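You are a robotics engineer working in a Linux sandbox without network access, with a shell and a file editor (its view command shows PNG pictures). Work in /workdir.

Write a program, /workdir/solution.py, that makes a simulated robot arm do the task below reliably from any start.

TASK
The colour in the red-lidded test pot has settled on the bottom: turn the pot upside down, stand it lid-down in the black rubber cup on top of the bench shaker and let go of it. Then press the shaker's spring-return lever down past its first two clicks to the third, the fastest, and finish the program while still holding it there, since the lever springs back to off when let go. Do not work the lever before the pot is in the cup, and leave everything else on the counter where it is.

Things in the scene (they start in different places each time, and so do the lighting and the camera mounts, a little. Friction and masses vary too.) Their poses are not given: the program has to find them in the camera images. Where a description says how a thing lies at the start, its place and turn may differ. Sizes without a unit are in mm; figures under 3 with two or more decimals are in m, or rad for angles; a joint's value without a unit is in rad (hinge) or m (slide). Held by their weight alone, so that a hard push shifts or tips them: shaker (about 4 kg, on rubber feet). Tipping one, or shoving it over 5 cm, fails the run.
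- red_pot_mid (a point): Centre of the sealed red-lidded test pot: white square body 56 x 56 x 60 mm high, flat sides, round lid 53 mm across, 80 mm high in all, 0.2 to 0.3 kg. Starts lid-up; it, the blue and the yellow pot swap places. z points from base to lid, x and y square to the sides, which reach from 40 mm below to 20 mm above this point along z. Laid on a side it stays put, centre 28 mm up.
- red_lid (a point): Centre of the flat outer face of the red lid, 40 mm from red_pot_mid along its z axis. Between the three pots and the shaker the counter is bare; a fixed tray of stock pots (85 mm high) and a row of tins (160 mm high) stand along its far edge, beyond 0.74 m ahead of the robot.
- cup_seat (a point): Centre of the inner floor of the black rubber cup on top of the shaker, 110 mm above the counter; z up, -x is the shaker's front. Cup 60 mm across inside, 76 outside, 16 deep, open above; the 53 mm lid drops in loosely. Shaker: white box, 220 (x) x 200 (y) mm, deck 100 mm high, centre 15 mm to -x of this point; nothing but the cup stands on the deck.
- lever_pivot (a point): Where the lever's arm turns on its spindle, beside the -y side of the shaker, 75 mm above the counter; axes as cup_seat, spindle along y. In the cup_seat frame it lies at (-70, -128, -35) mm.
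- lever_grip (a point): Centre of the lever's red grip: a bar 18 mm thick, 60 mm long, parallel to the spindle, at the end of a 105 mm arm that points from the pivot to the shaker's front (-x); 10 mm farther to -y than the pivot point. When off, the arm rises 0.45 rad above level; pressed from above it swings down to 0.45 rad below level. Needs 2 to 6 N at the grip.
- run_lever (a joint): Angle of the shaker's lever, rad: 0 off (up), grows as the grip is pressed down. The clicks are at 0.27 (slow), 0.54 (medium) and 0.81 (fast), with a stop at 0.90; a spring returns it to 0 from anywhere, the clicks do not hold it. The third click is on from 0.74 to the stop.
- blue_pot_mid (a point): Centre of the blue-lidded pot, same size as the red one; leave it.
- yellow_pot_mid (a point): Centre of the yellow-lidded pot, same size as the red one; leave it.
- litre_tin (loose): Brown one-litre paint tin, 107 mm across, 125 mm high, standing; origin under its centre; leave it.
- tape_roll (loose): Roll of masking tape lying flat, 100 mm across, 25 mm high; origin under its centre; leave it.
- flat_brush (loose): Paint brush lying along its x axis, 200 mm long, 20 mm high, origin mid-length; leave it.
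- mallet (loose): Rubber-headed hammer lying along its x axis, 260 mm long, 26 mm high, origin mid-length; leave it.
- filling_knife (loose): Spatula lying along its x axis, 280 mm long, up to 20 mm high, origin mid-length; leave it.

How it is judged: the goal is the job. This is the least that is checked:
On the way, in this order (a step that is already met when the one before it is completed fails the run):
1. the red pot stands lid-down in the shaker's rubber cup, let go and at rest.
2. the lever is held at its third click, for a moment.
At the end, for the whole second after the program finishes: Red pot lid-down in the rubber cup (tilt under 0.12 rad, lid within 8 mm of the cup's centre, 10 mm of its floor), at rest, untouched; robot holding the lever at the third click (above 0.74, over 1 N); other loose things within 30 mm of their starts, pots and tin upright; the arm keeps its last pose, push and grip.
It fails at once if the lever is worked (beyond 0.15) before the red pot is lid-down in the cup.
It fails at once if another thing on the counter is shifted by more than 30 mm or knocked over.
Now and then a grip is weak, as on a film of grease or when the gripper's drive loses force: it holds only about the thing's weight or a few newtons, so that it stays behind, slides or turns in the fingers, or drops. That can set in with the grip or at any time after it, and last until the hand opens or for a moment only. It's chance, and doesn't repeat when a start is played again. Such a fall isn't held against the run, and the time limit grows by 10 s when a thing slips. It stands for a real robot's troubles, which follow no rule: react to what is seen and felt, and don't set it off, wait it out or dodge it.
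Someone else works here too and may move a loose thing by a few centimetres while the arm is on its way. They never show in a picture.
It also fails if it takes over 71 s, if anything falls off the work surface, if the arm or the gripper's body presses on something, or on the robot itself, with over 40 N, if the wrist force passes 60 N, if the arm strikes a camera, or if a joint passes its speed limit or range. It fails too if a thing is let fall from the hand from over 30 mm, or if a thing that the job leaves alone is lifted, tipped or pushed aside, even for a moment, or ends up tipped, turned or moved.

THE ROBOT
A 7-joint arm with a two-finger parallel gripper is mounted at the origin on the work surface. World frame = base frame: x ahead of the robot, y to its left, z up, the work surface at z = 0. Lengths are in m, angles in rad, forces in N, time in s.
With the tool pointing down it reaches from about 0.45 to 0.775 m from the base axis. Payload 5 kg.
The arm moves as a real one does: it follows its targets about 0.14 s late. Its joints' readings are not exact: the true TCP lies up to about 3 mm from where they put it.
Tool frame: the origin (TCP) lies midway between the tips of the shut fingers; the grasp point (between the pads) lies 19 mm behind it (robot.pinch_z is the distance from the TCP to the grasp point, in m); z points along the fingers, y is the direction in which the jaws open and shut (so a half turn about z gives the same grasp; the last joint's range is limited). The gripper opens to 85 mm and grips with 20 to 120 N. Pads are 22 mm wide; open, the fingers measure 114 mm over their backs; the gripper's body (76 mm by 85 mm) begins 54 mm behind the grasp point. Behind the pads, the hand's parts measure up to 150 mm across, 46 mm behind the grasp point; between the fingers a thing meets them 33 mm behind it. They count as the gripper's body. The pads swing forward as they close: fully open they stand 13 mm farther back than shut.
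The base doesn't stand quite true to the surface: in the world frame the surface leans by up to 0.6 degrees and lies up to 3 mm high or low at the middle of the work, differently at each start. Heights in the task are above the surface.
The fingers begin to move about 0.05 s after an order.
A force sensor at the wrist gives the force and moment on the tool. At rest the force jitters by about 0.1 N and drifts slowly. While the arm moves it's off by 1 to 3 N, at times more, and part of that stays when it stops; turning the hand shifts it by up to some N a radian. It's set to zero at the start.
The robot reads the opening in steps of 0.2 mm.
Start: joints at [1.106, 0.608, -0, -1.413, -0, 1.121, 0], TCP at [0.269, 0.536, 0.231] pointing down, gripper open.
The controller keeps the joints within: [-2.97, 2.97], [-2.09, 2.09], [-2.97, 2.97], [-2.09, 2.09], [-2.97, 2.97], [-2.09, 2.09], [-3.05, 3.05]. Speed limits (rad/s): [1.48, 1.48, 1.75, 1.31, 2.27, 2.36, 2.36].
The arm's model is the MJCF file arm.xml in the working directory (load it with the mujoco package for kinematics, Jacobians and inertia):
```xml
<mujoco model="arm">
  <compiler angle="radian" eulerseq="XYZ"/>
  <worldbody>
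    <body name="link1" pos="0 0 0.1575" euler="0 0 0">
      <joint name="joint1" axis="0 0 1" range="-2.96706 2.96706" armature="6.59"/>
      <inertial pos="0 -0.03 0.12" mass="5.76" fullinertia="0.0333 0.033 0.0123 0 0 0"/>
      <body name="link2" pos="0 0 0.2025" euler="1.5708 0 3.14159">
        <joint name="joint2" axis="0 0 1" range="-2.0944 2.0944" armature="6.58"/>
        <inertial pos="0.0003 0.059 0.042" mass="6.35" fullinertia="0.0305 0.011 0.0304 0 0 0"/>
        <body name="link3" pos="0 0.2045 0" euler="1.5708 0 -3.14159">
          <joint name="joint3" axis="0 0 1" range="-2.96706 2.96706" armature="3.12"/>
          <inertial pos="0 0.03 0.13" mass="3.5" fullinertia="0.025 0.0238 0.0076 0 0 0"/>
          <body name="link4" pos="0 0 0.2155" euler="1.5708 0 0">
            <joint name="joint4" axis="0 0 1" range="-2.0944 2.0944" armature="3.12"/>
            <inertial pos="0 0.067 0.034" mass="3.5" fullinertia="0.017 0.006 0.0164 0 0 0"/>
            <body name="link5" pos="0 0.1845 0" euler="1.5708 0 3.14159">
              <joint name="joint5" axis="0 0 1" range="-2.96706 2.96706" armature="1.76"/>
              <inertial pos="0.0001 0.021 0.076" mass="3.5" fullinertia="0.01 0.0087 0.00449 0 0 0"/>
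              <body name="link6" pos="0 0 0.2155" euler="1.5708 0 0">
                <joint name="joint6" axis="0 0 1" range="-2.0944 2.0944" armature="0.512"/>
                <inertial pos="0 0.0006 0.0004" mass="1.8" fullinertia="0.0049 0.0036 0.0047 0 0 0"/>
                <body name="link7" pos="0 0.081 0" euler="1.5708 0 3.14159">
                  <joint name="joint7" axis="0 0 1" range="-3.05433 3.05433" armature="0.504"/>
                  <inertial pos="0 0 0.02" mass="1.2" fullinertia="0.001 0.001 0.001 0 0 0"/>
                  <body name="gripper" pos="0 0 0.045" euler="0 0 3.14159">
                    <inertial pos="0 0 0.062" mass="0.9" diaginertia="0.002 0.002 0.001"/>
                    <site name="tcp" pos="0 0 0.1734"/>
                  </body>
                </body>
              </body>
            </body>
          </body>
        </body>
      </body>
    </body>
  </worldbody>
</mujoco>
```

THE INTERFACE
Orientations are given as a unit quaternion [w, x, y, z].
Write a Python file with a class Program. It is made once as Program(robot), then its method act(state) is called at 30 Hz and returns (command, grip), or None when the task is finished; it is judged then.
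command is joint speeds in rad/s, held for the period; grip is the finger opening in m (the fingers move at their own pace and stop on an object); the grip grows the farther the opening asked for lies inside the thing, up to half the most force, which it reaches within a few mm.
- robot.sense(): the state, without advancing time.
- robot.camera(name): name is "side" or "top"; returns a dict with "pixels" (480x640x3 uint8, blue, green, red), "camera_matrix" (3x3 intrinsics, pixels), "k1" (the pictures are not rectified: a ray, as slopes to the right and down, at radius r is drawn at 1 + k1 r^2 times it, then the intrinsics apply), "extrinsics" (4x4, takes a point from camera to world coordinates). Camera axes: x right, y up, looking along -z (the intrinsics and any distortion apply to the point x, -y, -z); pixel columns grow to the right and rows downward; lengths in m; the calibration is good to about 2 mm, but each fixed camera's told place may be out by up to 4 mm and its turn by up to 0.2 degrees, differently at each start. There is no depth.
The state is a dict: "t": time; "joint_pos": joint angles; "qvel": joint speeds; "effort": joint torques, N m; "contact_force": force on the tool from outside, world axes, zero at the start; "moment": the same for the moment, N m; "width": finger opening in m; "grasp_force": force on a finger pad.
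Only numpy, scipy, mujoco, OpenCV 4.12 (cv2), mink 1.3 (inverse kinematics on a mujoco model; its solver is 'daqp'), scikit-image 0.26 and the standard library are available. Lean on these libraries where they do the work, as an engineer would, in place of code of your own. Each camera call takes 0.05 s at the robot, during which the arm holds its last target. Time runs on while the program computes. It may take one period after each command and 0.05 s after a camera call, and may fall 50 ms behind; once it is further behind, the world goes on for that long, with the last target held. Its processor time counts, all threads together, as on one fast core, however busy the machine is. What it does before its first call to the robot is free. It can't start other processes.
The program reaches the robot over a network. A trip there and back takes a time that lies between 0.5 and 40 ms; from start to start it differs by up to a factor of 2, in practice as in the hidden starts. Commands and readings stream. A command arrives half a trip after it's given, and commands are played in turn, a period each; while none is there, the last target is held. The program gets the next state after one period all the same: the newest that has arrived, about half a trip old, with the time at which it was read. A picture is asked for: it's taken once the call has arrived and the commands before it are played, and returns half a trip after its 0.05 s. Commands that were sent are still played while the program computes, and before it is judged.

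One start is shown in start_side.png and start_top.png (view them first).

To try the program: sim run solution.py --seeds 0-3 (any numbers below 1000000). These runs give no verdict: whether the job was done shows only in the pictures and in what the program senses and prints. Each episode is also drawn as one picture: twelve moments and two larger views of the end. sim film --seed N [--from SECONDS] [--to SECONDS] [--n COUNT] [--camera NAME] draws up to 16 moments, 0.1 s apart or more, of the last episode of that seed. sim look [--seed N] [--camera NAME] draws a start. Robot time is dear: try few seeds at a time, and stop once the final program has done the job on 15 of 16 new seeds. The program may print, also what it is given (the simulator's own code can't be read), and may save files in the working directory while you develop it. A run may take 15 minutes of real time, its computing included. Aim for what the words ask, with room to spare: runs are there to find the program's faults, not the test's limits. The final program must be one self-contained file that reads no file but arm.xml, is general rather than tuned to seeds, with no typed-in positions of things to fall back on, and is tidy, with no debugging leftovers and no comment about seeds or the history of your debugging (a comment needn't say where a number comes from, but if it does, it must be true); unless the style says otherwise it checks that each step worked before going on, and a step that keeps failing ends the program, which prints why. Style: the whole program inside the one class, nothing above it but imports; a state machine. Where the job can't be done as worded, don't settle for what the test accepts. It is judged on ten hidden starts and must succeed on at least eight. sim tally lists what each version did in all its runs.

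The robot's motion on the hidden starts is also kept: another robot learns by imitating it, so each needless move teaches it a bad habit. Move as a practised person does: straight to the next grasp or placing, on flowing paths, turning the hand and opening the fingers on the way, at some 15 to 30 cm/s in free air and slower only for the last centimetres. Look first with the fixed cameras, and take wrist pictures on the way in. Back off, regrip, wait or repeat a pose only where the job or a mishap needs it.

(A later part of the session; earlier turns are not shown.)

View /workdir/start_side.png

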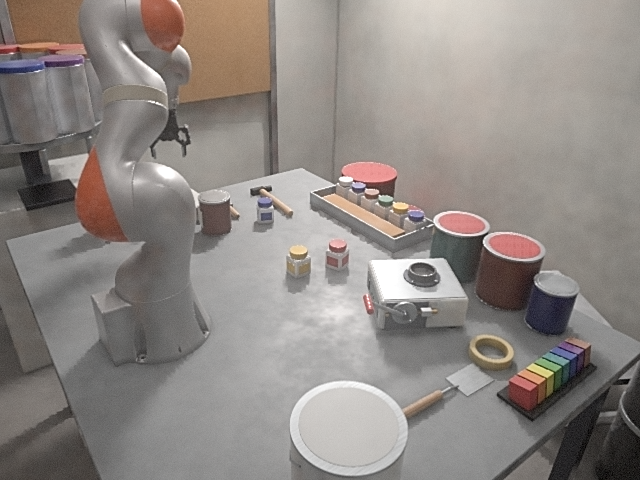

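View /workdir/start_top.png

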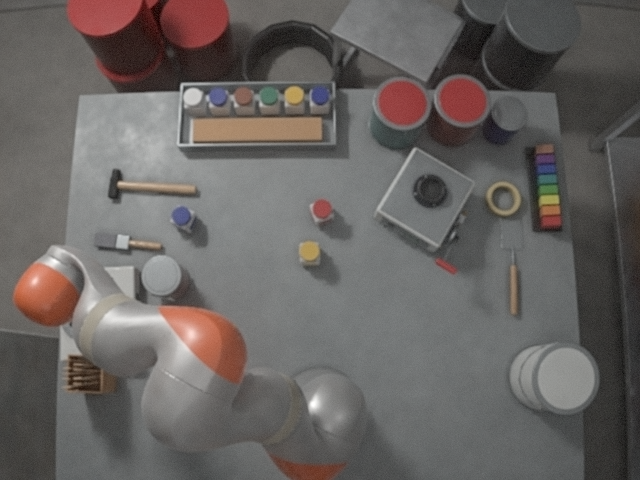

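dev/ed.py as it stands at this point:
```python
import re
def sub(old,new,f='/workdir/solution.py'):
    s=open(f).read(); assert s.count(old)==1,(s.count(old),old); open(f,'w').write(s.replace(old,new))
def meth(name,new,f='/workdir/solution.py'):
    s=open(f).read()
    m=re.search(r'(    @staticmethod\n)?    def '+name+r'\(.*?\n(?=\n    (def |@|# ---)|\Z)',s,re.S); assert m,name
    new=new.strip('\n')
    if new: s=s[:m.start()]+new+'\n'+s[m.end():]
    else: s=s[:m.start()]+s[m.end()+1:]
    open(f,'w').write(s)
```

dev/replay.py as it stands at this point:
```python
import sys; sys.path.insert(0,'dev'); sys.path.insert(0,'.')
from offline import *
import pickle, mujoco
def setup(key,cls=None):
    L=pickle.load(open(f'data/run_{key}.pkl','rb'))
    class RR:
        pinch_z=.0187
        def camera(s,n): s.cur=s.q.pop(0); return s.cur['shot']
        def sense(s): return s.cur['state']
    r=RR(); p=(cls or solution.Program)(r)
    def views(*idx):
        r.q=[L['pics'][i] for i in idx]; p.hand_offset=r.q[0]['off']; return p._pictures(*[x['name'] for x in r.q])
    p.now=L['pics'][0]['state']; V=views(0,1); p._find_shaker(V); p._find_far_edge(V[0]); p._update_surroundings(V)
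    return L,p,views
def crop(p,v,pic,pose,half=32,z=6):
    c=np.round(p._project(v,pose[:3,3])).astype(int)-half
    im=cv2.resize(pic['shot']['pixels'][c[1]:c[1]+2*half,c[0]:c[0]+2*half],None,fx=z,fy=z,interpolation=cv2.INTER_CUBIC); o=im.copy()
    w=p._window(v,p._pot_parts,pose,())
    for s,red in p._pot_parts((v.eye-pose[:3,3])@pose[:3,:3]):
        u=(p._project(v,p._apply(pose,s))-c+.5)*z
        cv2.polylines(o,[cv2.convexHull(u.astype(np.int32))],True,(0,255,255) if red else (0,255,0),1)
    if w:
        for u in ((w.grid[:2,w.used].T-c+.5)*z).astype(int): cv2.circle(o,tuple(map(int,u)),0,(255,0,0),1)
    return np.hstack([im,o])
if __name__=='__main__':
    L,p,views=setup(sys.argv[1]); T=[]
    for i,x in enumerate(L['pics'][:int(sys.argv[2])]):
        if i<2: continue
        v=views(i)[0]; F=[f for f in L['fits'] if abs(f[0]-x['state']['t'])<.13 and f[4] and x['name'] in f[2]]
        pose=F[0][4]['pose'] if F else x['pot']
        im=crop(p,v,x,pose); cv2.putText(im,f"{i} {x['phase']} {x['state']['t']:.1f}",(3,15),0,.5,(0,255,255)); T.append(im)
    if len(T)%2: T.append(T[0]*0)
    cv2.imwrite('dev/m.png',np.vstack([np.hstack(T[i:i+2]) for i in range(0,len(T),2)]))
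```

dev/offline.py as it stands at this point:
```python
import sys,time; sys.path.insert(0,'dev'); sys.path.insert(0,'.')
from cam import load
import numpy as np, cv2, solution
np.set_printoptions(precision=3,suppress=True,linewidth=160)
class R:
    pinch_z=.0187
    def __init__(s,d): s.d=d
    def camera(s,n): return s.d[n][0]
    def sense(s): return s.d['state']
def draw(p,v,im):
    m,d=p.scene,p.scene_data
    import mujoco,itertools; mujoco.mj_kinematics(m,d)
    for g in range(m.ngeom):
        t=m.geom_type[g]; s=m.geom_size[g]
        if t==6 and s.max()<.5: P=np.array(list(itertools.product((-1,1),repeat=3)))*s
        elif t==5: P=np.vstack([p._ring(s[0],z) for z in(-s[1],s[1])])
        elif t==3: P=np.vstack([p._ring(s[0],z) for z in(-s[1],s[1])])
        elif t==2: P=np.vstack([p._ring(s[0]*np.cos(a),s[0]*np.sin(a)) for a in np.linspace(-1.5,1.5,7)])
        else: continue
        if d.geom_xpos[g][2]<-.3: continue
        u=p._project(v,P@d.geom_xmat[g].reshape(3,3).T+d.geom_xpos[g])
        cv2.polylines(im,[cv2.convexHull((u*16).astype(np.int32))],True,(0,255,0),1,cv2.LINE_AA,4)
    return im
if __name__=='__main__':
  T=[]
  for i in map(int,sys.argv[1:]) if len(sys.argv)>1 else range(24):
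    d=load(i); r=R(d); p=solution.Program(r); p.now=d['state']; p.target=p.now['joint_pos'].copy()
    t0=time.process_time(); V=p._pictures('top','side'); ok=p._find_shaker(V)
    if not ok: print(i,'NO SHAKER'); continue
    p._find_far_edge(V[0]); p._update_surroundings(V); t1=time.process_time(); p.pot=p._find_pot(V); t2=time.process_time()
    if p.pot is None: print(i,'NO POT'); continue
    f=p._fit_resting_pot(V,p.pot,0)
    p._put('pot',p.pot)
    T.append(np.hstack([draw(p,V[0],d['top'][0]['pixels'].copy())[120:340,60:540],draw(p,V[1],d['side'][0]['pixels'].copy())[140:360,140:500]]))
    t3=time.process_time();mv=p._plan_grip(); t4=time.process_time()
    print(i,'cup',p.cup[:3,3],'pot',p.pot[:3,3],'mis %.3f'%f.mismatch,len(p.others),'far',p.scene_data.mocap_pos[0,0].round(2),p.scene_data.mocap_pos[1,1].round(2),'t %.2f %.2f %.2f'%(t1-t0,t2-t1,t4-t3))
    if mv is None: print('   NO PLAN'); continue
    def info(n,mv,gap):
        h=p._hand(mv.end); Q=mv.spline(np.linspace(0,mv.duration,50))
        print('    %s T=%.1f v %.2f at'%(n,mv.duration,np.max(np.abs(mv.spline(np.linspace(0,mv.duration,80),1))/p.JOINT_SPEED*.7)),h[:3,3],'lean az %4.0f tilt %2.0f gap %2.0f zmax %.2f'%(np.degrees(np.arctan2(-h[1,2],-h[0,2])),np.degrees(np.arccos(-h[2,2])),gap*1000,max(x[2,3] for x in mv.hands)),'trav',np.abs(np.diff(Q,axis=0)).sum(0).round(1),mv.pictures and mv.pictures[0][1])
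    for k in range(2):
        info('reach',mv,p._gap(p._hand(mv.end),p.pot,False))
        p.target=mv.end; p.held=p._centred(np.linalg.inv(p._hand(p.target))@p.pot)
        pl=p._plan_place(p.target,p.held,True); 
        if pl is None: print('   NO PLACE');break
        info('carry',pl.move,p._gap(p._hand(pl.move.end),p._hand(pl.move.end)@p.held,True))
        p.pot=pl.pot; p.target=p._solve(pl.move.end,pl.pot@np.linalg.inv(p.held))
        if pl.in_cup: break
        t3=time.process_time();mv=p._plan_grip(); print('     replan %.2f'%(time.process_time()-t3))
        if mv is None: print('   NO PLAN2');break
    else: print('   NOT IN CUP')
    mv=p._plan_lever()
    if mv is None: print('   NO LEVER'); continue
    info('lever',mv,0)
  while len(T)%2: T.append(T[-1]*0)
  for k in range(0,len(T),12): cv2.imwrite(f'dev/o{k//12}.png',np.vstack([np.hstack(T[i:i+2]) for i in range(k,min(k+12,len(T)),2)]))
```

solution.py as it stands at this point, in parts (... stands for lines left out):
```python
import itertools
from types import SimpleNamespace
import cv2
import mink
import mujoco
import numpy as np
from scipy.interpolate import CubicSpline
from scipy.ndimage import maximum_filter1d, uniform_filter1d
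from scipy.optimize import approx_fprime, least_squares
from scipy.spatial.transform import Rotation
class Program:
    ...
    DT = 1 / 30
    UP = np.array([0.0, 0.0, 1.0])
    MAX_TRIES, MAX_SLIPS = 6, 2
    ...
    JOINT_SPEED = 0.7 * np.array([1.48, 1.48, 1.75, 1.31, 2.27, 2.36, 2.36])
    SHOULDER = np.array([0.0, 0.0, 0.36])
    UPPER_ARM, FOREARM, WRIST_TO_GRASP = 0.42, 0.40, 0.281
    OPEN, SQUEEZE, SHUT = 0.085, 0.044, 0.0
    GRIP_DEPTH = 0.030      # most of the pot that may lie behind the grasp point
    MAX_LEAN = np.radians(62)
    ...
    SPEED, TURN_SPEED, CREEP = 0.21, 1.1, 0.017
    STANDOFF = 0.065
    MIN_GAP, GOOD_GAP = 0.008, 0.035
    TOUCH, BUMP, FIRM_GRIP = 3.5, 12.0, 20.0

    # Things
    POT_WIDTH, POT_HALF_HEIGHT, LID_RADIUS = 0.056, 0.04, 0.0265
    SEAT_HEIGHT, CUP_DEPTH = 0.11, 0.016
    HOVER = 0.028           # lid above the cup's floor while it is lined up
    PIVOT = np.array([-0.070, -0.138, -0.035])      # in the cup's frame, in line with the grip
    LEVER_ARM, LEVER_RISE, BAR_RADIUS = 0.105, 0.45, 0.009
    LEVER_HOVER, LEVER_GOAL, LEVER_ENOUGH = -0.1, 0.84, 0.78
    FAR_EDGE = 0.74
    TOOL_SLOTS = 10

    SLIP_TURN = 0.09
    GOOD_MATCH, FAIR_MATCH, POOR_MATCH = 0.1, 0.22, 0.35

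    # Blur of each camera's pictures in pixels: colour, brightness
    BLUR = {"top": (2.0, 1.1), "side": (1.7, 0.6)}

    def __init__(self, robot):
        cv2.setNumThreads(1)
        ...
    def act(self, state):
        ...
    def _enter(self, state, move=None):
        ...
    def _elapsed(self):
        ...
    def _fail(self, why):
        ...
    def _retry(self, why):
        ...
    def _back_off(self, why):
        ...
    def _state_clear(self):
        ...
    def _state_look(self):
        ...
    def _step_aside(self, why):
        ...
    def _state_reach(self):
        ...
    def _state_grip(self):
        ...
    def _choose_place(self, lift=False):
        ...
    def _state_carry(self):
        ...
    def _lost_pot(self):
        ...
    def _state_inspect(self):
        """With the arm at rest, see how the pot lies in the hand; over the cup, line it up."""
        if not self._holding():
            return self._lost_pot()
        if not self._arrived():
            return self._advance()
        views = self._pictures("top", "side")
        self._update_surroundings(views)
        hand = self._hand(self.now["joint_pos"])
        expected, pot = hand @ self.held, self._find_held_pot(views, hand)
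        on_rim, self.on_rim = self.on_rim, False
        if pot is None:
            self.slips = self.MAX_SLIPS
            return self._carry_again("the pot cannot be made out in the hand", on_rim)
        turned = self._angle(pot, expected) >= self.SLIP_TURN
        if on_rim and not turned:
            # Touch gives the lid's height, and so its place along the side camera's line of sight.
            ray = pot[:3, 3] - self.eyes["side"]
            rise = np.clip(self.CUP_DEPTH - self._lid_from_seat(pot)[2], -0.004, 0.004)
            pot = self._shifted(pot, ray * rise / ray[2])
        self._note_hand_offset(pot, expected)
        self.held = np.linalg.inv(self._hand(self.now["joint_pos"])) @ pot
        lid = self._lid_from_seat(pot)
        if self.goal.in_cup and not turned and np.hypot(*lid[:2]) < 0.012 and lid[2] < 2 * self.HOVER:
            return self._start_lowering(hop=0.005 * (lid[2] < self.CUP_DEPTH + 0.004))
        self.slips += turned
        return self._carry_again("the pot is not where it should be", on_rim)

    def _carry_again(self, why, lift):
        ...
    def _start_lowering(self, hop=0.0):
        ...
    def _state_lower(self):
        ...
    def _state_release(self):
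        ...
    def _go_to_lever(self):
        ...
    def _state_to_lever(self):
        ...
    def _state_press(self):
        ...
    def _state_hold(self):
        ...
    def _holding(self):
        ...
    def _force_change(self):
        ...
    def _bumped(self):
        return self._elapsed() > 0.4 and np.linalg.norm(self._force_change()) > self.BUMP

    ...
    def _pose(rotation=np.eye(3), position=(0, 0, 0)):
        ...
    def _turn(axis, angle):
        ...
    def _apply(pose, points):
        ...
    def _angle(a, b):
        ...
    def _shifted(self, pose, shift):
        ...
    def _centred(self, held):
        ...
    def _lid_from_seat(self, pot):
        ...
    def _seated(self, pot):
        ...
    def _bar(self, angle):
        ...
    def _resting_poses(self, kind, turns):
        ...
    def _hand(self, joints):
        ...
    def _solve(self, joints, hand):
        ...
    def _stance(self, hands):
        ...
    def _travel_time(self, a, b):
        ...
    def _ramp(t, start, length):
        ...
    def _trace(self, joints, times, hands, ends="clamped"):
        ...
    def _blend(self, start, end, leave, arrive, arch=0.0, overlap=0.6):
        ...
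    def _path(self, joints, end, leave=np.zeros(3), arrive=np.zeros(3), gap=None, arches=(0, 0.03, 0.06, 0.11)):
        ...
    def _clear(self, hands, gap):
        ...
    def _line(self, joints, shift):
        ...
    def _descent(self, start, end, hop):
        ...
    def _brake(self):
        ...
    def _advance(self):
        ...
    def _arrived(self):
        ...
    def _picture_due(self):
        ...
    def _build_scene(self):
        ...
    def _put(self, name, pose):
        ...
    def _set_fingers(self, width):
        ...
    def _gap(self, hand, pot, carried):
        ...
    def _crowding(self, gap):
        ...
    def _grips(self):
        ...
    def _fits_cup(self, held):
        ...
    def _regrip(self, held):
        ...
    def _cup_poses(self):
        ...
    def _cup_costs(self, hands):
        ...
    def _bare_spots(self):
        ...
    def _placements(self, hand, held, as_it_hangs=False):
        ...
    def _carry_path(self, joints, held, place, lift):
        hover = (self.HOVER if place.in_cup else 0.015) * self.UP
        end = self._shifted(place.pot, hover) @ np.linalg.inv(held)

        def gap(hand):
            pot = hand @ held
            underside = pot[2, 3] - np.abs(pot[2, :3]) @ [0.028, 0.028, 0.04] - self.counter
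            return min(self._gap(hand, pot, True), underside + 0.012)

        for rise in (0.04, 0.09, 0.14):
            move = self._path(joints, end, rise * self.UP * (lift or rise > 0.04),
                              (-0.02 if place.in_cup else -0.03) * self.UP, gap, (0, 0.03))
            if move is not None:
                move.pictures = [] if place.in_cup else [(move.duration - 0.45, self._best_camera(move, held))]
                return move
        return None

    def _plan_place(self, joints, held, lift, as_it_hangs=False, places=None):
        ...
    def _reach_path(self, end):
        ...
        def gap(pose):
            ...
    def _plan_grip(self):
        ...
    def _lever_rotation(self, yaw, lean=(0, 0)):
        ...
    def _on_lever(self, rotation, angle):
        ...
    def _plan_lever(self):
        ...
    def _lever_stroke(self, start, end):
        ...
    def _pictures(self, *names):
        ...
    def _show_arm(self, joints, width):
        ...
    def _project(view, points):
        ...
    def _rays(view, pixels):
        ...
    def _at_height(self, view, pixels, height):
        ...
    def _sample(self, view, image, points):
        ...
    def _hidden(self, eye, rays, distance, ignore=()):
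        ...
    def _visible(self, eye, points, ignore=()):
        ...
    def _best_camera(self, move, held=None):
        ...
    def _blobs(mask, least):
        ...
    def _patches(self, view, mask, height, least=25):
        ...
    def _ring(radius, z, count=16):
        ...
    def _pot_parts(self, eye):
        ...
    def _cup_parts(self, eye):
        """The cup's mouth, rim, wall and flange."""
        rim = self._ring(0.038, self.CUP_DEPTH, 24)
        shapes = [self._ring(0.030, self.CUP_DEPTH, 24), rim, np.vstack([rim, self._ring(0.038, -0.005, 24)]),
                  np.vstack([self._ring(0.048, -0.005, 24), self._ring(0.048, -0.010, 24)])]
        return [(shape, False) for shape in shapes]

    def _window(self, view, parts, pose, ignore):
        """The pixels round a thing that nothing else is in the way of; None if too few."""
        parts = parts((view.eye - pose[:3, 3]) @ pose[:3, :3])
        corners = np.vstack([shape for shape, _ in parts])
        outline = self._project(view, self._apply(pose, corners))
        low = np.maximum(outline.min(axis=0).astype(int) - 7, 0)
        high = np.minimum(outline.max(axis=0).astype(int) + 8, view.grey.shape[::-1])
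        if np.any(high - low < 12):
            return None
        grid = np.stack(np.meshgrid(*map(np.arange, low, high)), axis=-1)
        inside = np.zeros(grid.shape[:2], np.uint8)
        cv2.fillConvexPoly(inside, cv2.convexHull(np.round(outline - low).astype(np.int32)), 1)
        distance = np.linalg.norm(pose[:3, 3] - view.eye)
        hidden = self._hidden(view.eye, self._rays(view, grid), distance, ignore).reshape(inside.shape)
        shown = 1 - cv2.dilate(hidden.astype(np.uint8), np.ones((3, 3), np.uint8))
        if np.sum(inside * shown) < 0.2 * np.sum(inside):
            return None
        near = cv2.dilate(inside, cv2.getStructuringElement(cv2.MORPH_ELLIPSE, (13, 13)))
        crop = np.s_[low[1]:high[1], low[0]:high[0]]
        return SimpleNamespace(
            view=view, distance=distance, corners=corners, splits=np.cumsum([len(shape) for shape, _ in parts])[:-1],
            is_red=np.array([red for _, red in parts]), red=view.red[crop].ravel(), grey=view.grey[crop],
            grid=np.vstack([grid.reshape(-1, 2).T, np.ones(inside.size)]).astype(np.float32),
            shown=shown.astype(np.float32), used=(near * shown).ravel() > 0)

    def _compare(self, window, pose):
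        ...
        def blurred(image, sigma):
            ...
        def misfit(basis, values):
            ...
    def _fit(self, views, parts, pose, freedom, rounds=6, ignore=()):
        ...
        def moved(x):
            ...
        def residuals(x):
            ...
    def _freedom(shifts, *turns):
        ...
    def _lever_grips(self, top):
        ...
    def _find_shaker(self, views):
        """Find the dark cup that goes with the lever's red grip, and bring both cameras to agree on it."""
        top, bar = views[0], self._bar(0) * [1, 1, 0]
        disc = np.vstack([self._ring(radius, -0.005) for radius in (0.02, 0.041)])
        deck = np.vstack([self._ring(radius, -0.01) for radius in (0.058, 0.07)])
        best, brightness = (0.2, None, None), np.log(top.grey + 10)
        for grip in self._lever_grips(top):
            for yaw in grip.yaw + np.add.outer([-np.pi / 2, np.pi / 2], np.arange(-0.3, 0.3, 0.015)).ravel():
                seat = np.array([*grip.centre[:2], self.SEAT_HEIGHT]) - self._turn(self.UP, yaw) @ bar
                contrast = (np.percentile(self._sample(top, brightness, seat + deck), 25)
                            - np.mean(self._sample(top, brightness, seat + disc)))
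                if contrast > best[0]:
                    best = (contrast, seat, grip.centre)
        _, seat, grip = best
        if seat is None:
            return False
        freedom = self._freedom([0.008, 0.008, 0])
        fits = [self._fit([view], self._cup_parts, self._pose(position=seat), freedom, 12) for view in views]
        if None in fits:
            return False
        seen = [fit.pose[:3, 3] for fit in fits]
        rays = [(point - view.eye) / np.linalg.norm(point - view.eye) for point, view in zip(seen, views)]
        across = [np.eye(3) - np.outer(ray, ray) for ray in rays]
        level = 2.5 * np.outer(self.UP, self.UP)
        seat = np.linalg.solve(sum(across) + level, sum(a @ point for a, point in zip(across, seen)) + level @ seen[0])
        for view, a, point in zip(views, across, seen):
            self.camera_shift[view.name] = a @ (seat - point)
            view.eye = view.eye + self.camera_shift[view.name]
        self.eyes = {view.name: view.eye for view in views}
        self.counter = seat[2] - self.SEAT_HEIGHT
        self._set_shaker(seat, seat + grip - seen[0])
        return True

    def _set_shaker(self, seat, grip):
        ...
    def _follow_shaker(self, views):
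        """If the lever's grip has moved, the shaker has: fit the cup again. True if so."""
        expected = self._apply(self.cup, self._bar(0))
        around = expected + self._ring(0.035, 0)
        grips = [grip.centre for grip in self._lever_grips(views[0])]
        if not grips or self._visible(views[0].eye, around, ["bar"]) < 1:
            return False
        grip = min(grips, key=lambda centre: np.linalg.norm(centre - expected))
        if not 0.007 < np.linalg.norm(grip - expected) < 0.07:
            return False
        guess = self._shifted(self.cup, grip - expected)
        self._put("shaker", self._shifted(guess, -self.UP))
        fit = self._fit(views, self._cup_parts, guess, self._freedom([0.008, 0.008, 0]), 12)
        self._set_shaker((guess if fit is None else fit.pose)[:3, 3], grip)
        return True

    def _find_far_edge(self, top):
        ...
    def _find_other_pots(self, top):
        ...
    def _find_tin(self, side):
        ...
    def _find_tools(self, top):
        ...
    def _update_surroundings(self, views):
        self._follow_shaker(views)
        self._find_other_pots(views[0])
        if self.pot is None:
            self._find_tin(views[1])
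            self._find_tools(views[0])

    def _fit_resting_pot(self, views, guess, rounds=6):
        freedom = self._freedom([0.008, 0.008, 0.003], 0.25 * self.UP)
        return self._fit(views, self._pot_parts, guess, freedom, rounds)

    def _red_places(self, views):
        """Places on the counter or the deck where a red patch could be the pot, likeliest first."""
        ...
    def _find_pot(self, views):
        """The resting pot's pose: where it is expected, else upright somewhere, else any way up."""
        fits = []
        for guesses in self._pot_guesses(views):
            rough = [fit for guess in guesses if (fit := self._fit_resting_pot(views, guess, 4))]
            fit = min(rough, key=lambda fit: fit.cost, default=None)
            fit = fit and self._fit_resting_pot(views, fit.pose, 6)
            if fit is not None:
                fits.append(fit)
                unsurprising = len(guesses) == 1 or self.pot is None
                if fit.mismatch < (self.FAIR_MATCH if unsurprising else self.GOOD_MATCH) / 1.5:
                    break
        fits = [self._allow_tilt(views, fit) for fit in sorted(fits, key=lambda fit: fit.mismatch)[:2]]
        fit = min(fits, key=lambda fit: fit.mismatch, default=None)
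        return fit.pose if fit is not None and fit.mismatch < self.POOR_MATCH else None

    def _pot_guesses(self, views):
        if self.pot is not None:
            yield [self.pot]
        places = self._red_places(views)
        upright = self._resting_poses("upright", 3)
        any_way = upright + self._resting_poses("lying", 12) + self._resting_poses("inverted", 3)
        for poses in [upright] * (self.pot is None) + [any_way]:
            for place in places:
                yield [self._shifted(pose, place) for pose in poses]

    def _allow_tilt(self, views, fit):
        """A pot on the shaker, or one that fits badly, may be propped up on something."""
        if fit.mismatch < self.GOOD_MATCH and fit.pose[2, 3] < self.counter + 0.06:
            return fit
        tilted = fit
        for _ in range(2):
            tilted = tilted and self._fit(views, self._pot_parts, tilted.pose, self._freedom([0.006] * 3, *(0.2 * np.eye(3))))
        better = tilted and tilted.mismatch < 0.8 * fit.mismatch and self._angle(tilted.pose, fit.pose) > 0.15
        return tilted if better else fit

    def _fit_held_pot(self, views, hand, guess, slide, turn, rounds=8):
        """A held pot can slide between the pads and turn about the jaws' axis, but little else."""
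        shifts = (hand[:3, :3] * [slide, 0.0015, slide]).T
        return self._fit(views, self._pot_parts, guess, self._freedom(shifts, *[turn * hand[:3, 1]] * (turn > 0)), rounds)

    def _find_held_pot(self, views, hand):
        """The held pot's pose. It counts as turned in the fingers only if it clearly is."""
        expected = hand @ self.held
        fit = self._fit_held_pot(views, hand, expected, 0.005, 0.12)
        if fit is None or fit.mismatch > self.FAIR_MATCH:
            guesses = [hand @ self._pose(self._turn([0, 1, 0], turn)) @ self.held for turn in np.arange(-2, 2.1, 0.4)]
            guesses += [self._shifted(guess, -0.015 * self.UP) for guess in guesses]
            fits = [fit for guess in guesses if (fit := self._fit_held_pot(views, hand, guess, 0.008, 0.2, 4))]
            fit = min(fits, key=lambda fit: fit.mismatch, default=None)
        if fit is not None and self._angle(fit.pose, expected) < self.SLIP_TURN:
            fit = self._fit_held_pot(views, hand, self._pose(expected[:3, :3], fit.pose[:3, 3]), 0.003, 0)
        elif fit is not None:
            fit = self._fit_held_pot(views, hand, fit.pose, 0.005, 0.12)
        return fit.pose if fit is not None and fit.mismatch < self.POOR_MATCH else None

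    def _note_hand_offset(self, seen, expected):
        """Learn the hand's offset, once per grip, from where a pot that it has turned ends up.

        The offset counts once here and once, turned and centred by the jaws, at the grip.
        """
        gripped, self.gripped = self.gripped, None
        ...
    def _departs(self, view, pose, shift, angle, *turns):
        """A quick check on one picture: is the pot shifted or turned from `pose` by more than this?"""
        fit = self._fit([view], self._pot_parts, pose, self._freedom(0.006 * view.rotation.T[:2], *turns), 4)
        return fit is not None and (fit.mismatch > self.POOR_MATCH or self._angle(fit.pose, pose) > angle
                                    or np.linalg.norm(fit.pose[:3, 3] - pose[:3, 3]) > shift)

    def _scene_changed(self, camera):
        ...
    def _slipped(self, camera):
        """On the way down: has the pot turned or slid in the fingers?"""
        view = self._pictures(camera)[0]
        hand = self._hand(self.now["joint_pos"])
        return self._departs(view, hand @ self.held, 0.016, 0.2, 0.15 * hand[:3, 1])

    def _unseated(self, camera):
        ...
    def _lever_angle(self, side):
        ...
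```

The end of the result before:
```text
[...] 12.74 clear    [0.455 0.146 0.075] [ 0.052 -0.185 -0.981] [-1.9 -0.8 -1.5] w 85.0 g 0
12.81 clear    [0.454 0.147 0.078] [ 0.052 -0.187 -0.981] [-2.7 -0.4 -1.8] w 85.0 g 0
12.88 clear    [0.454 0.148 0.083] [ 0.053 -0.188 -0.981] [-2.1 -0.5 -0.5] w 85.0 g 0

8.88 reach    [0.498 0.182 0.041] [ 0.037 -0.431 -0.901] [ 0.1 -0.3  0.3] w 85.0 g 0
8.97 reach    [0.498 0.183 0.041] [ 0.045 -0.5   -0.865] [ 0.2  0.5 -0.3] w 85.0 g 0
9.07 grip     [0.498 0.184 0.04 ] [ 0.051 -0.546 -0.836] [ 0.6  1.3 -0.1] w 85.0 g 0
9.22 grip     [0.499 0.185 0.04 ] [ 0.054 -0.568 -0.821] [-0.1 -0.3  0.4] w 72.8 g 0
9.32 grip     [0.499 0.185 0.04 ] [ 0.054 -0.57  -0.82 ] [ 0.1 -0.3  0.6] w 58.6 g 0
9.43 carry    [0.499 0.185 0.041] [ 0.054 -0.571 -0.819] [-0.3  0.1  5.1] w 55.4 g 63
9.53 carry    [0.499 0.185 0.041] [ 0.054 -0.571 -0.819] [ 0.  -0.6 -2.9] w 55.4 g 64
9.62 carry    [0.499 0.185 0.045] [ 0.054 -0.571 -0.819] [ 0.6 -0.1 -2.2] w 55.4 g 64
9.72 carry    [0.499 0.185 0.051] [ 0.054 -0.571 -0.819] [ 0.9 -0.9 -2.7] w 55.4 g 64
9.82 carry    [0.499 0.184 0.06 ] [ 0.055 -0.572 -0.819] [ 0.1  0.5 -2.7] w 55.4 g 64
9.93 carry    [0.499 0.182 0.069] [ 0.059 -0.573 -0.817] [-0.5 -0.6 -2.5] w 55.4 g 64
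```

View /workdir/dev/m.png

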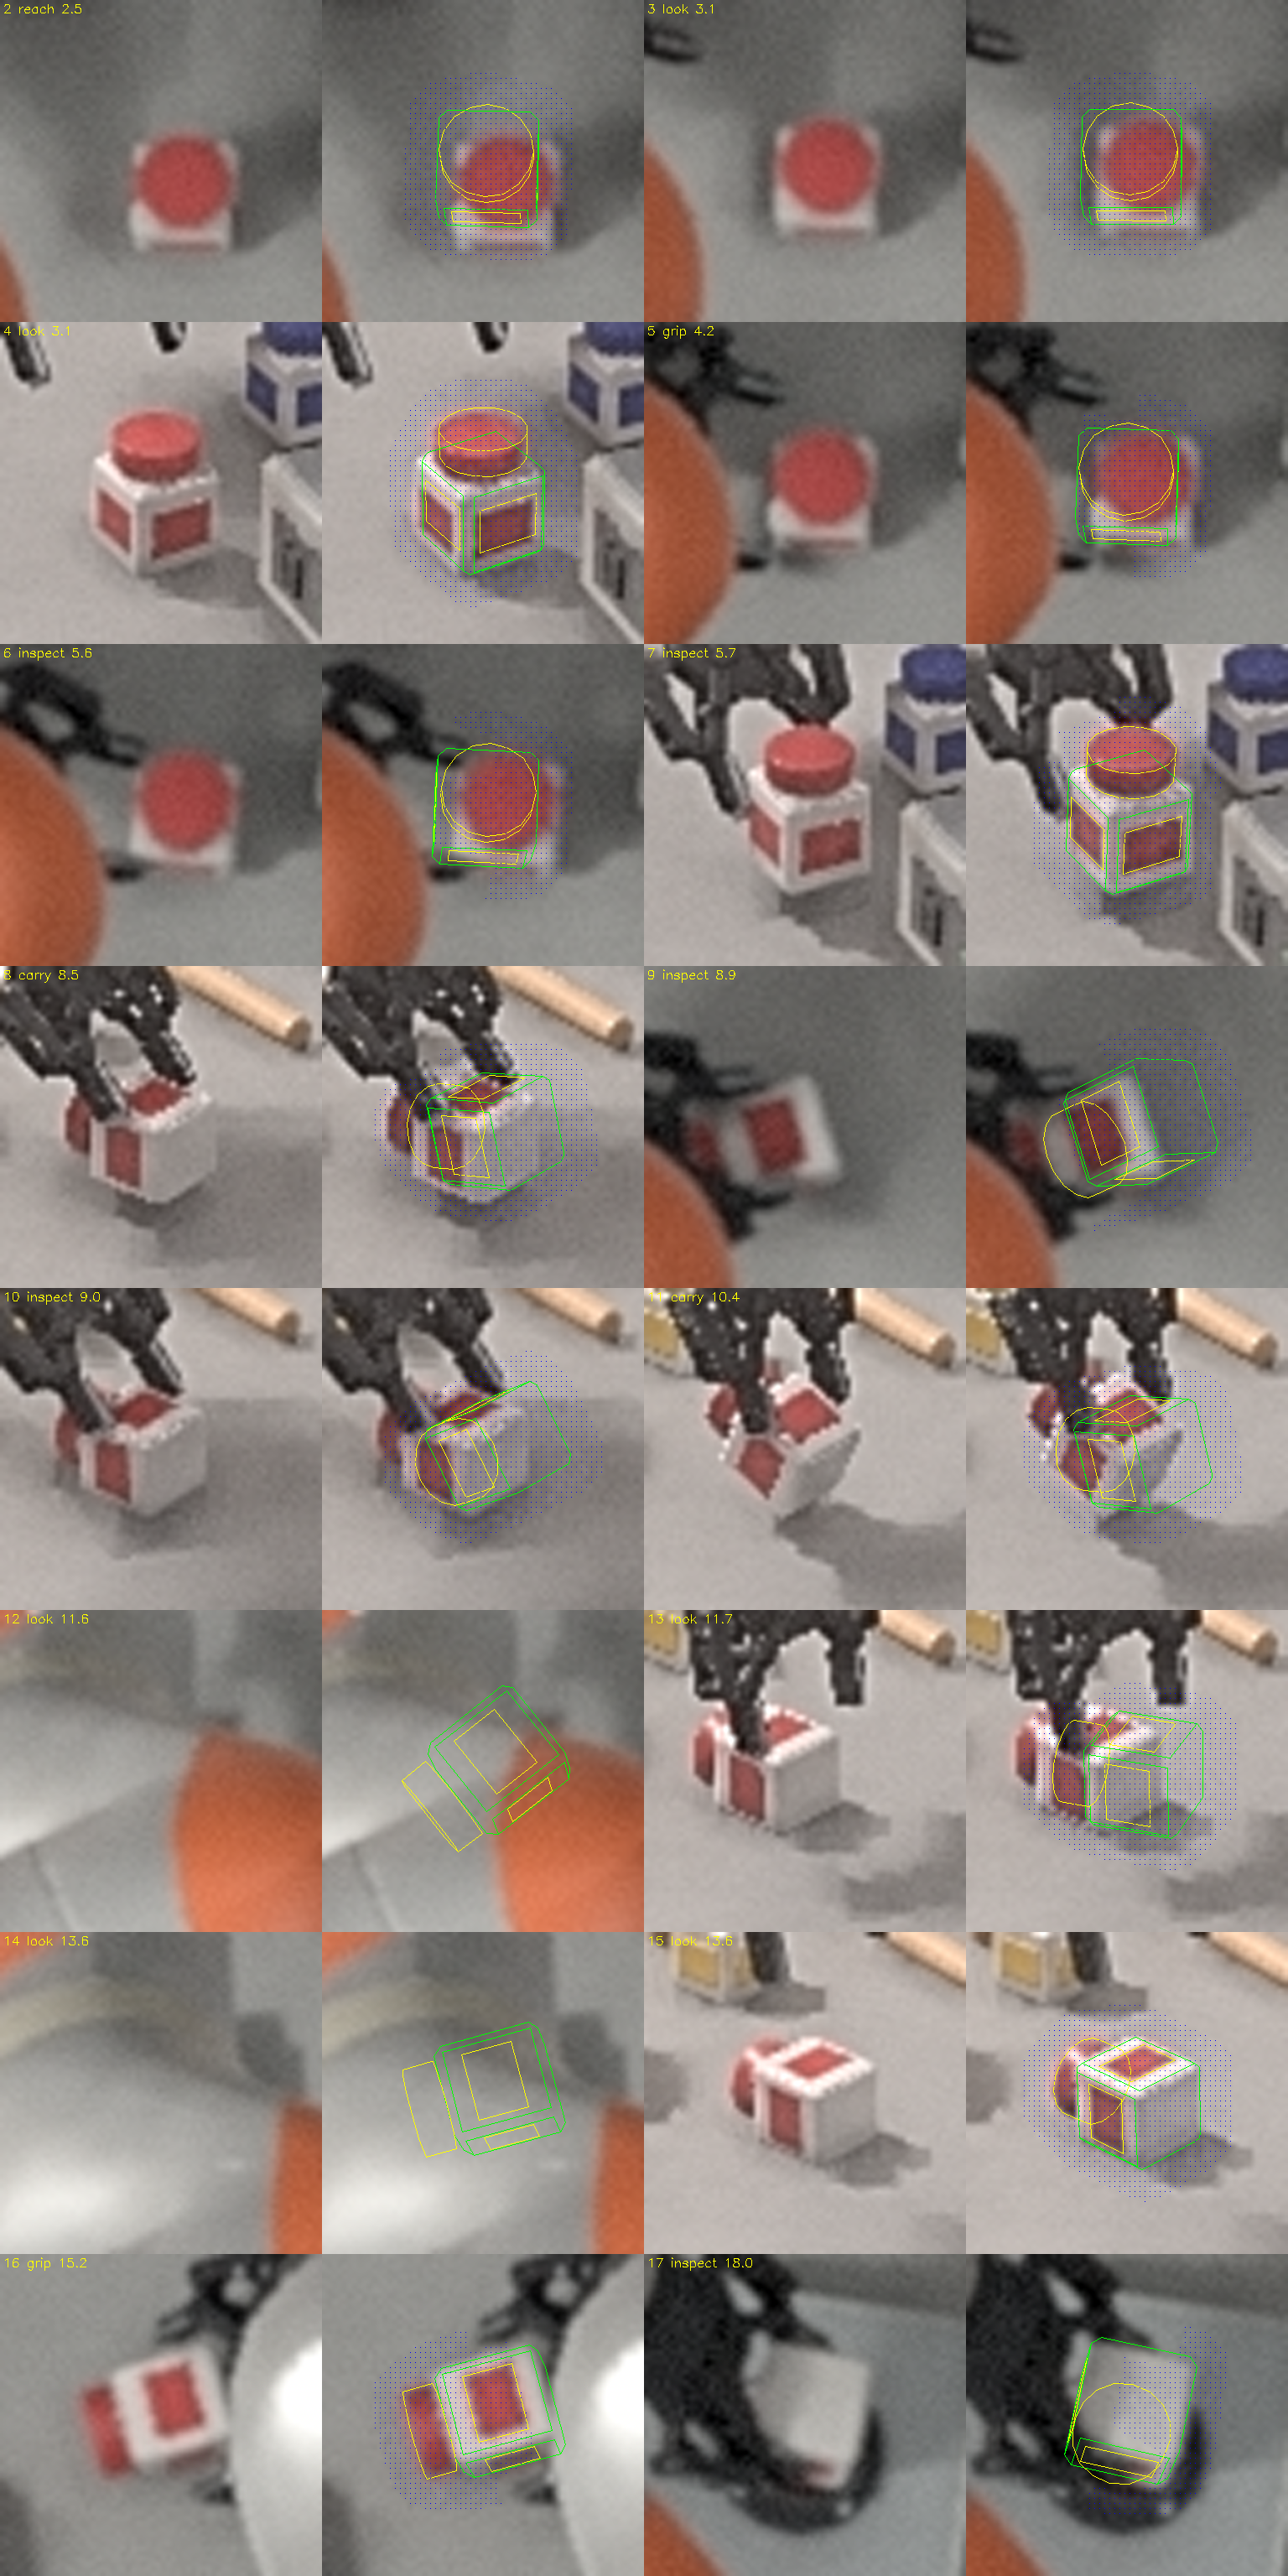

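```bash
cd /workdir; cat > dev/e7.py <<'E'
from ed import *
meth('_layers','') if '_layers' in open('/workdir/solution.py').read() else None
meth('_compare','''
    def _layers(self, window, pose):
        """The share of each pixel that each part covers, and the share left to the background."""
        # Drawn at a fixed distance: a thing's size in these pictures is too poor a guide to its depth.
        ray = pose[:3, 3] - window.view.eye
        pose = self._shifted(pose, ray * (window.distance / np.linalg.norm(ray) - 1))
        pixels = self._project(window.view, self._apply(pose, window.corners)).astype(np.float32)
        rest, layers = np.ones(window.grey.size, np.float32), []
        for points in np.split(pixels, window.splits):
            a = cv2.convexHull(points)[:, 0]
            b = np.concatenate([a[1:], a[:1]])
            lines = np.array([a[:, 1] - b[:, 1], b[:, 0] - a[:, 0], np.zeros(len(a))], np.float32)
            lines /= np.hypot(lines[0], lines[1]) + 1e-9
            lines[2] = -lines[0] * a[:, 0] - lines[1] * a[:, 1]
            layers.append(rest * np.clip((lines.T @ window.grid).min(axis=0) + 0.5, 0, 1))
            rest = rest - layers[-1]
        return np.array(layers), rest

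    def _compare(self, window, pose, fine):
        """Draw the thing at `pose` in the shades that suit best, and subtract the picture.

        The coarse comparison uses only the red, which draws a fit in from afar; the fine one
        gives each part its own shade and adds the sharper brightness.
        """
        def blurred(image, sigma):
            return cv2.GaussianBlur(image.reshape(window.grey.shape), (0, 0), sigma).ravel()

        def misfit(basis, values):
            basis = np.array(basis, float)[:, used]
            shades = np.linalg.solve(basis @ basis.T + 0.05 * np.eye(len(basis)), basis @ values[used])
            return shades @ basis - values[used], shades

        used, (colour_blur, grey_blur) = window.used, self.BLUR[window.view.name]
        layers, rest = self._layers(window, pose)
        if not fine:
            red = blurred(layers[window.is_red].sum(axis=0), colour_blur)
            return misfit([red, np.ones(len(rest))], window.red)[0] / 10
        reds = [blurred(layer, colour_blur) for layer in layers[window.is_red]]
        colour, shades = misfit(reds + [np.ones(len(rest))], window.red)
        behind = blurred(rest, grey_blur)
        outside = behind ** 6 * window.shown.ravel()
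        background = blurred(outside * window.grey.ravel(), 1.5) / (blurred(outside, 1.5) + 1e-6)
        grey, _ = misfit([blurred(layer, grey_blur) for layer in layers], window.grey.ravel() - behind * background)
        areas = np.array([layer[used].sum() for layer in reds])
        close = blurred(rest, colour_blur)[used] < 0.97
        window.red_area, window.mismatch = areas.sum(), 1.0
        if areas @ shades[:-1] > 10 * window.red_area and close.sum() > 10:
            window.mismatch = np.mean(colour[close] ** 2) / (np.var(window.red[used][close]) + 1e-6)
        return np.concatenate([colour, 0.7 * grey]) / 10
''')
meth('_fit','''
    def _fit(self, views, parts, pose, freedom, coarse=0, fine=0):
        """Adjust a pose to the pictures in so many coarse and fine steps; None if too little would show.

        Each row of `freedom` is a likely shift and turn. The result's `mismatch` is the share of
        the red in the pictures that the pose leaves unexplained.
        """
        windows = [window for view in views if (window := self._window(view, parts, pose))]
        if not windows:
            return None

        def moved(x):
            twist = x @ freedom
            return self._pose(self._turn(twist[3:], 1.0) @ pose[:3, :3], pose[:3, 3] + twist[:3])

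        def residuals(x, is_fine):
            guess = moved(x)
            return np.concatenate([self._compare(window, guess, is_fine) for window in windows] + [3 * x])

        def slopes(x, is_fine):
            return approx_fprime(x, residuals, 0.02, is_fine)

        x = np.zeros(len(freedom))
        for steps, is_fine, loss in ((coarse, False, "linear"), (fine, True, "soft_l1")):
            if steps:
                x = least_squares(residuals, x, slopes, args=(is_fine,), loss=loss,
                                  xtol=0.01, ftol=0.001, max_nfev=steps + 1).x
        cost = np.mean(np.sqrt(1 + residuals(x, True) ** 2) - 1)
        areas = np.array([window.red_area for window in windows])
        if windows[0].is_red.any() and areas.sum() < 25:
            return None
        mismatch = areas @ [window.mismatch for window in windows] / (areas.sum() + 1e-6)
        return SimpleNamespace(pose=moved(x), cost=cost, mismatch=mismatch, cameras=len(windows))
''')
sub('def _window(self, view, parts, pose, ignore):','def _window(self, view, parts, pose):')
sub('distance, ignore).reshape','distance).reshape')
sub('self._pose(position=seat), freedom, 12)','self._pose(position=seat), freedom, fine=12)')
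sub('self._freedom([0.008, 0.008, 0]), 12)','self._freedom([0.008, 0.008, 0]), fine=12)')
meth('_fit_resting_pot','''
    def _fit_resting_pot(self, views, guess, **steps):
        return self._fit(views, self._pot_parts, guess, self._freedom([0.008, 0.008, 0.003], 0.25 * self.UP), **steps)
''')
sub('self._fit_resting_pot(views, guess, 4)','self._fit_resting_pot(views, guess, coarse=4, fine=1)')
sub('self._fit_resting_pot(views, fit.pose, 6)','self._fit_resting_pot(views, fit.pose, coarse=2, fine=6)')
sub('''                unsurprising = len(guesses) == 1 or self.pot is None
                if fit.mismatch < (self.FAIR_MATCH if unsurprising else self.GOOD_MATCH) / 1.5:
''','''                just_put_down = len(guesses) == 1 and self.held is not None
                if fit.mismatch < (self.FAIR_MATCH if just_put_down else self.GOOD_MATCH):
''')
sub('GOOD_MATCH, FAIR_MATCH, POOR_MATCH = 0.1, 0.22, 0.35','GOOD_MATCH, FAIR_MATCH, POOR_MATCH = 0.06, 0.2, 0.35')
sub('for poses in [upright] * (self.pot is None) + [any_way]:','for poses in [upright] * (self.goal is None) + [any_way]:')
sub('''        if fit.mismatch < self.GOOD_MATCH and fit.pose[2, 3] < self.counter + 0.06:
            return fit
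        tilted = fit
        for _ in range(2):
            tilted = tilted and self._fit(views, self._pot_parts, tilted.pose, self._freedom([0.006] * 3, *(0.2 * np.eye(3))))
''','''        if fit.mismatch < self.FAIR_MATCH / 2 and fit.pose[2, 3] < self.counter + 0.06:
            return fit
        tilted, freedom = fit, self._freedom([0.006] * 3, *(0.2 * np.eye(3)))
        for steps in ((4, 3), (0, 5)):
            tilted = tilted and self._fit(views, self._pot_parts, tilted.pose, freedom, *steps)
''')
meth('_fit_held_pot','''
    def _fit_held_pot(self, views, hand, guess, slide, turn, **steps):
        """A held pot can slide between the pads and turn about the jaws' axis, but little else."""
        freedom = self._freedom((hand[:3, :3] * [slide, 0.0015, slide]).T, turn * hand[:3, 1])
        return self._fit(views, self._pot_parts, guess, freedom, **steps)
''')
meth('_find_held_pot','''
    def _find_held_pot(self, views, hand):
        """The held pot's pose. It counts as turned in the fingers only if it clearly is."""
        expected = hand @ self.held
        fit = self._fit_held_pot(views, hand, expected, 0.005, 0.1, coarse=3, fine=5)
        if fit is None or fit.mismatch > self.FAIR_MATCH or self._angle(fit.pose, expected) > 0.3:
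            guesses = [self._shifted(hand @ self._pose(self._turn([0, 1, 0], turn)) @ self.held, -sag * self.UP)
                       for turn in np.arange(-2, 2.1, 0.4) for sag in (0, 0.018)]
            fits = [fit] + [self._fit_held_pot(views, hand, guess, 0.01, 0.2, coarse=4) for guess in guesses]
            fits = sorted(filter(None, fits), key=lambda fit: fit.mismatch)[:3]
            fits = [self._fit_held_pot(views, hand, fit.pose, 0.005, 0.15, coarse=3, fine=6) for fit in fits]
            fit = min(filter(None, fits), key=lambda fit: fit.mismatch, default=None)
        if fit is not None and self._angle(fit.pose, expected) < self.SLIP_TURN:
            fit = self._fit_held_pot(views, hand, self._pose(expected[:3, :3], fit.pose[:3, 3]), 0.003, 0.003, fine=5)
        return fit.pose if fit is not None and fit.mismatch < self.POOR_MATCH else None
''')
sub('self._freedom(0.006 * view.rotation.T[:2], *turns), 4)','self._freedom(0.006 * view.rotation.T[:2], *turns), 3, 2)')
sub('0.016, 0.2, 0.15 * hand','0.018, 0.35, 0.15 * hand')
sub('''        return self._elapsed() > 0.4 and np.linalg.norm(self._force_change()) > self.BUMP''',
'''        growing = np.linalg.norm(self.forces[-1]) > np.linalg.norm(self.forces, axis=1)[:-1].max(initial=0)
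        return growing and np.linalg.norm(self._force_change()) > self.BUMP and self.move.t > 0.2''')
sub('-0.1, 0.84, 0.78','-0.1, 0.86, 0.77')
sub('else 0.015) * self.UP','else 0.016) * self.UP')
E
cd dev; python e7.py; cd ..; sed -i 's/p._pot_parts,pose,())/p._pot_parts,pose)/' dev/replay.py; sed -i 's/p._fit_resting_pot(V,p.pot,0)/p._fit_resting_pot(V,p.pot)/' dev/offline.py
cat > dev/basin.py <<'E'
import sys; sys.path.insert(0,'dev')
from replay import *
rng=np.random.default_rng(0)
truth={'922385':(1.9,2.0),'82d1d8':(2.3,1.1),'1c1250':(-.5,.1)}
for key in sys.argv[1:]:
    L,p,views=setup(key); print(key)
    for i,x in enumerate(L['pics']):
        if i<2 or x['name']!='side': continue
        if key=='239697' and i>11: break
        F=[f for f in L['fits'] if abs(f[0]-x['state']['t'])<.02 and f[4]]
        if x['phase']=='look' and F:
            V=views(i-1,i); p.pot=x['pot']; p.held=x['held']; p.goal=None if x['pot'][2,2]>.9 else 1
            t=time.process_time(); q=p._find_pot(V); t=time.process_time()-t; f=p._fit_resting_pot(V,q); E=[]
            p.held=None
            for k in range(4):
                p.pot=p._pose(p._turn(p.UP,rng.uniform(-.4,.4))@q[:3,:3],q[:3,3]+[*rng.uniform(-.02,.02,2),0]) if k else p._shifted(q,[0,.2,0])
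                r=p._find_pot(V); E.append('none' if r is None else '%.0f/%.2f'%(np.linalg.norm((r-q)[:3,3])*1e3,np.arccos(min(1,r[:3,2]@q[:3,2]))))
            print('  look',q[:3,3],'mis %.3f cams %d t %.2f'%(f.mismatch,f.cameras,t),E)
        if x['phase']=='inspect':
            V=views(i-1,i); p.held=x['held']; h=p._hand(p.now['joint_pos']); e=h@p.held; lid=lambda q:(q[:3,3]+.04*q[:3,2])*1000
            t=time.process_time();q=p._find_held_pot(V,h); t=time.process_time()-t
            if q is None: print('  held NONE'); continue
            old=F[-1][4]['pose']; tr=truth.get(key); E=[]; f=p._fit_held_pot(V,h,e,.005,.1,coarse=3,fine=5)
            for a,d in((.2,0),(-.3,.005),(.8,.008),(-1.1,-.01),(0,.014)):
                p.held=p._shifted(p._pose(p._turn([0,1,0],a))@np.linalg.inv(h)@q,[d*.7,0,-d*.7]); r=p._find_held_pot(V,h)
                E.append('none' if r is None else '%.0f/%.2f'%(np.linalg.norm(lid(r)-lid(q)),p._angle(r,q)))
            print('  held',(lid(q)-lid(e)).round(1),'ang %.2f (%.3f) mis %.2f t %.2f'%(p._angle(q,e),p._angle(f.pose,e),f.mismatch,t),tr and ((lid(q)-lid(old))[:2]+tr).round(1),E)
E
export OMP_NUM_THREADS=1; python dev/basin.py 5f8883 239697 922385 >dev/a.txt & python dev/basin.py 82d1d8 1c1250 d662c2 9e22cd >dev/b.txt & python dev/basin.py  e57ab2 5e2d3b e11c59 > dev/c.txt & python dev/basin.py d60dbc cfc184 693405 >dev/d.txt; wait; cat dev/[abcd].txt
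```

```text
5f8883
  look [0.464 0.032 0.038] mis 0.004 cams 2 t 0.09 ['0/0.00', '0/0.00', '0/0.00', '0/0.00']
  held [ -0.4 -14.6   6.3] ang 0.02 (0.040) mis 0.01 t 0.10 None ['1/0.04', '0/0.03', '0/0.03', '1/0.03', '0/0.00']
  held [ -6.4  15.8 -18.7] ang 0.00 (0.008) mis 0.05 t 0.08 None ['0/0.01', '0/0.00', '0/0.01', '0/0.00', '0/0.00']
  look [0.443 0.173 0.034] mis 0.160 cams 1 t 0.11 ['13/0.00', '9/0.00', '5/0.00', '0/0.00']
  look [0.451 0.186 0.026] mis 0.091 cams 1 t 0.44 ['2/0.00', '2/0.00', '2/0.00', '2/0.00']
  held [-3.4  4.7 -0.5] ang 0.00 (0.007) mis 0.04 t 0.08 None ['1/0.00', '0/0.01', '0/0.01', '0/0.01', '0/0.00']
239697
  look [0.488 0.386 0.036] mis 0.048 cams 2 t 0.09 ['1/0.00', '1/0.00', '1/0.00', '1/0.00']
  look [0.542 0.258 0.024] mis 0.081 cams 2 t 0.07 ['0/0.00', '0/0.00', '0/0.00', '0/0.00']
  held [-2.2 -1.7 -0.4] ang 0.00 (0.003) mis 0.06 t 0.07 None ['1/0.01', '0/0.00', '1/0.00', '1/0.00', '0/0.00']
922385
  look [0.496 0.218 0.029] mis 0.037 cams 2 t 0.07 ['0/0.00', '0/0.00', '0/0.01', '0/0.01']
  held [-0.6 -1.2 -5.1] ang 0.00 (0.009) mis 0.12 t 0.08 [ 0.3 -0.7] ['0/0.00', '1/0.01', '0/0.01', '0/0.01', '0/0.00']
82d1d8
  look [0.62  0.143 0.031] mis 0.042 cams 2 t 0.06 ['0/0.00', '0/0.00', '0/0.00', '0/0.00']
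  held [ 0.2  0.2 -1.8] ang 0.00 (0.014) mis 0.04 t 0.08 [ 0.6 -0.8] ['2/0.01', '1/0.02', '1/0.01', '1/0.01', '0/0.00']
1c1250
  look [0.625 0.293 0.029] mis 0.087 cams 2 t 0.08 ['0/0.00', '1/0.01', '0/0.00', '0/0.00']
  held [ 2.1 -1.7 -1.4] ang 0.00 (0.009) mis 0.07 t 0.09 [-0.6  0. ] ['1/0.01', '0/0.01', '0/0.00', '0/0.01', '21/0.00']
d662c2
  look [0.626 0.1   0.028] mis 0.017 cams 2 t 0.09 ['0/0.00', '0/0.00', '0/0.00', '0/0.00']
  held [-1.1 -0.5 -1.1] ang 0.00 (0.019) mis 0.06 t 0.08 None ['2/0.02', '1/0.02', '1/0.02', '1/0.01', '0/0.00']
  look [ 0.539 -0.226  0.15 ] mis 0.017 cams 2 t 0.15 ['0/0.00', '0/0.00', '1/0.00', '0/0.00']
9e22cd
  look [0.578 0.232 0.024] mis 0.117 cams 2 t 0.15 ['0/0.00', '0/0.00', '0/0.00', '0/0.00']
  held [ 0.1 -0.6 -0.5] ang 0.00 (0.009) mis 0.06 t 0.08 None ['1/0.01', '1/0.01', '1/0.01', '1/0.01', '0/0.00']
e57ab2
  look [0.675 0.025 0.042] mis 0.005 cams 2 t 0.08 ['0/0.00', '0/0.00', '0/0.00', '0/0.00']
  look [0.626 0.014 0.03 ] mis 0.030 cams 2 t 0.08 ['0/0.00', '0/0.00', '0/0.00', '0/0.00']
  held [0.1 0.7 2.5] ang 0.00 (0.008) mis 0.03 t 0.07 None ['1/0.01', '0/0.01', '0/0.01', '0/0.01', '0/0.00']
5e2d3b
  look [0.537 0.273 0.031] mis 0.062 cams 2 t 0.07 ['20/3.12', '20/3.12', '20/3.12', '20/3.12']
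  held [ 0.2 -1.3  1.6] ang 0.00 (0.004) mis 0.05 t 0.08 None ['0/0.01', '1/0.00', '1/0.00', '0/0.00', '0/0.00']
e11c59
  look [0.641 0.045 0.037] mis 0.006 cams 2 t 0.10 ['0/0.00', '0/0.00', '0/0.00', '0/0.00']
  look [0.622 0.133 0.026] mis 0.035 cams 2 t 0.10 ['0/0.00', '0/0.00', '0/0.00', '0/0.00']
  held [-0.6 -1.7  2.1] ang 0.00 (0.004) mis 0.05 t 0.08 None ['2/0.00', '0/0.00', '0/0.00', '0/0.00', '0/0.00']
d60dbc
  look [0.62  0.152 0.032] mis 0.028 cams 2 t 0.10 ['0/0.00', '0/0.00', '0/0.00', '0/0.00']
  held [-1.  -1.6 -1.2] ang 0.00 (0.003) mis 0.03 t 0.07 None ['0/0.01', '0/0.00', '0/0.00', '0/0.00', '0/0.00']
cfc184
  held [-3.  -1.3  0.3] ang 0.00 (0.033) mis 0.02 t 0.08 None ['2/0.03', '3/0.05', '2/0.04', '2/0.04', '16/0.13']
  look [0.419 0.154 0.028] mis 0.020 cams 2 t 0.07 ['0/0.00', '0/0.00', '0/0.00', '0/0.00']
  held [-0.9 -3.6  0.5] ang 0.00 (0.018) mis 0.06 t 0.08 None ['1/0.02', '1/0.01', '1/0.02', '1/0.02', '0/0.00']
693405
  look [0.5   0.169 0.029] mis 0.017 cams 2 t 0.09 ['1/0.00', '0/0.00', '0/0.00', '0/0.00']
  held [-2.3 -8.1  1. ] ang 0.05 (0.069) mis 0.04 t 0.10 None ['2/0.02', '2/0.02', '2/0.03', '2/0.03', '1/0.01']
```

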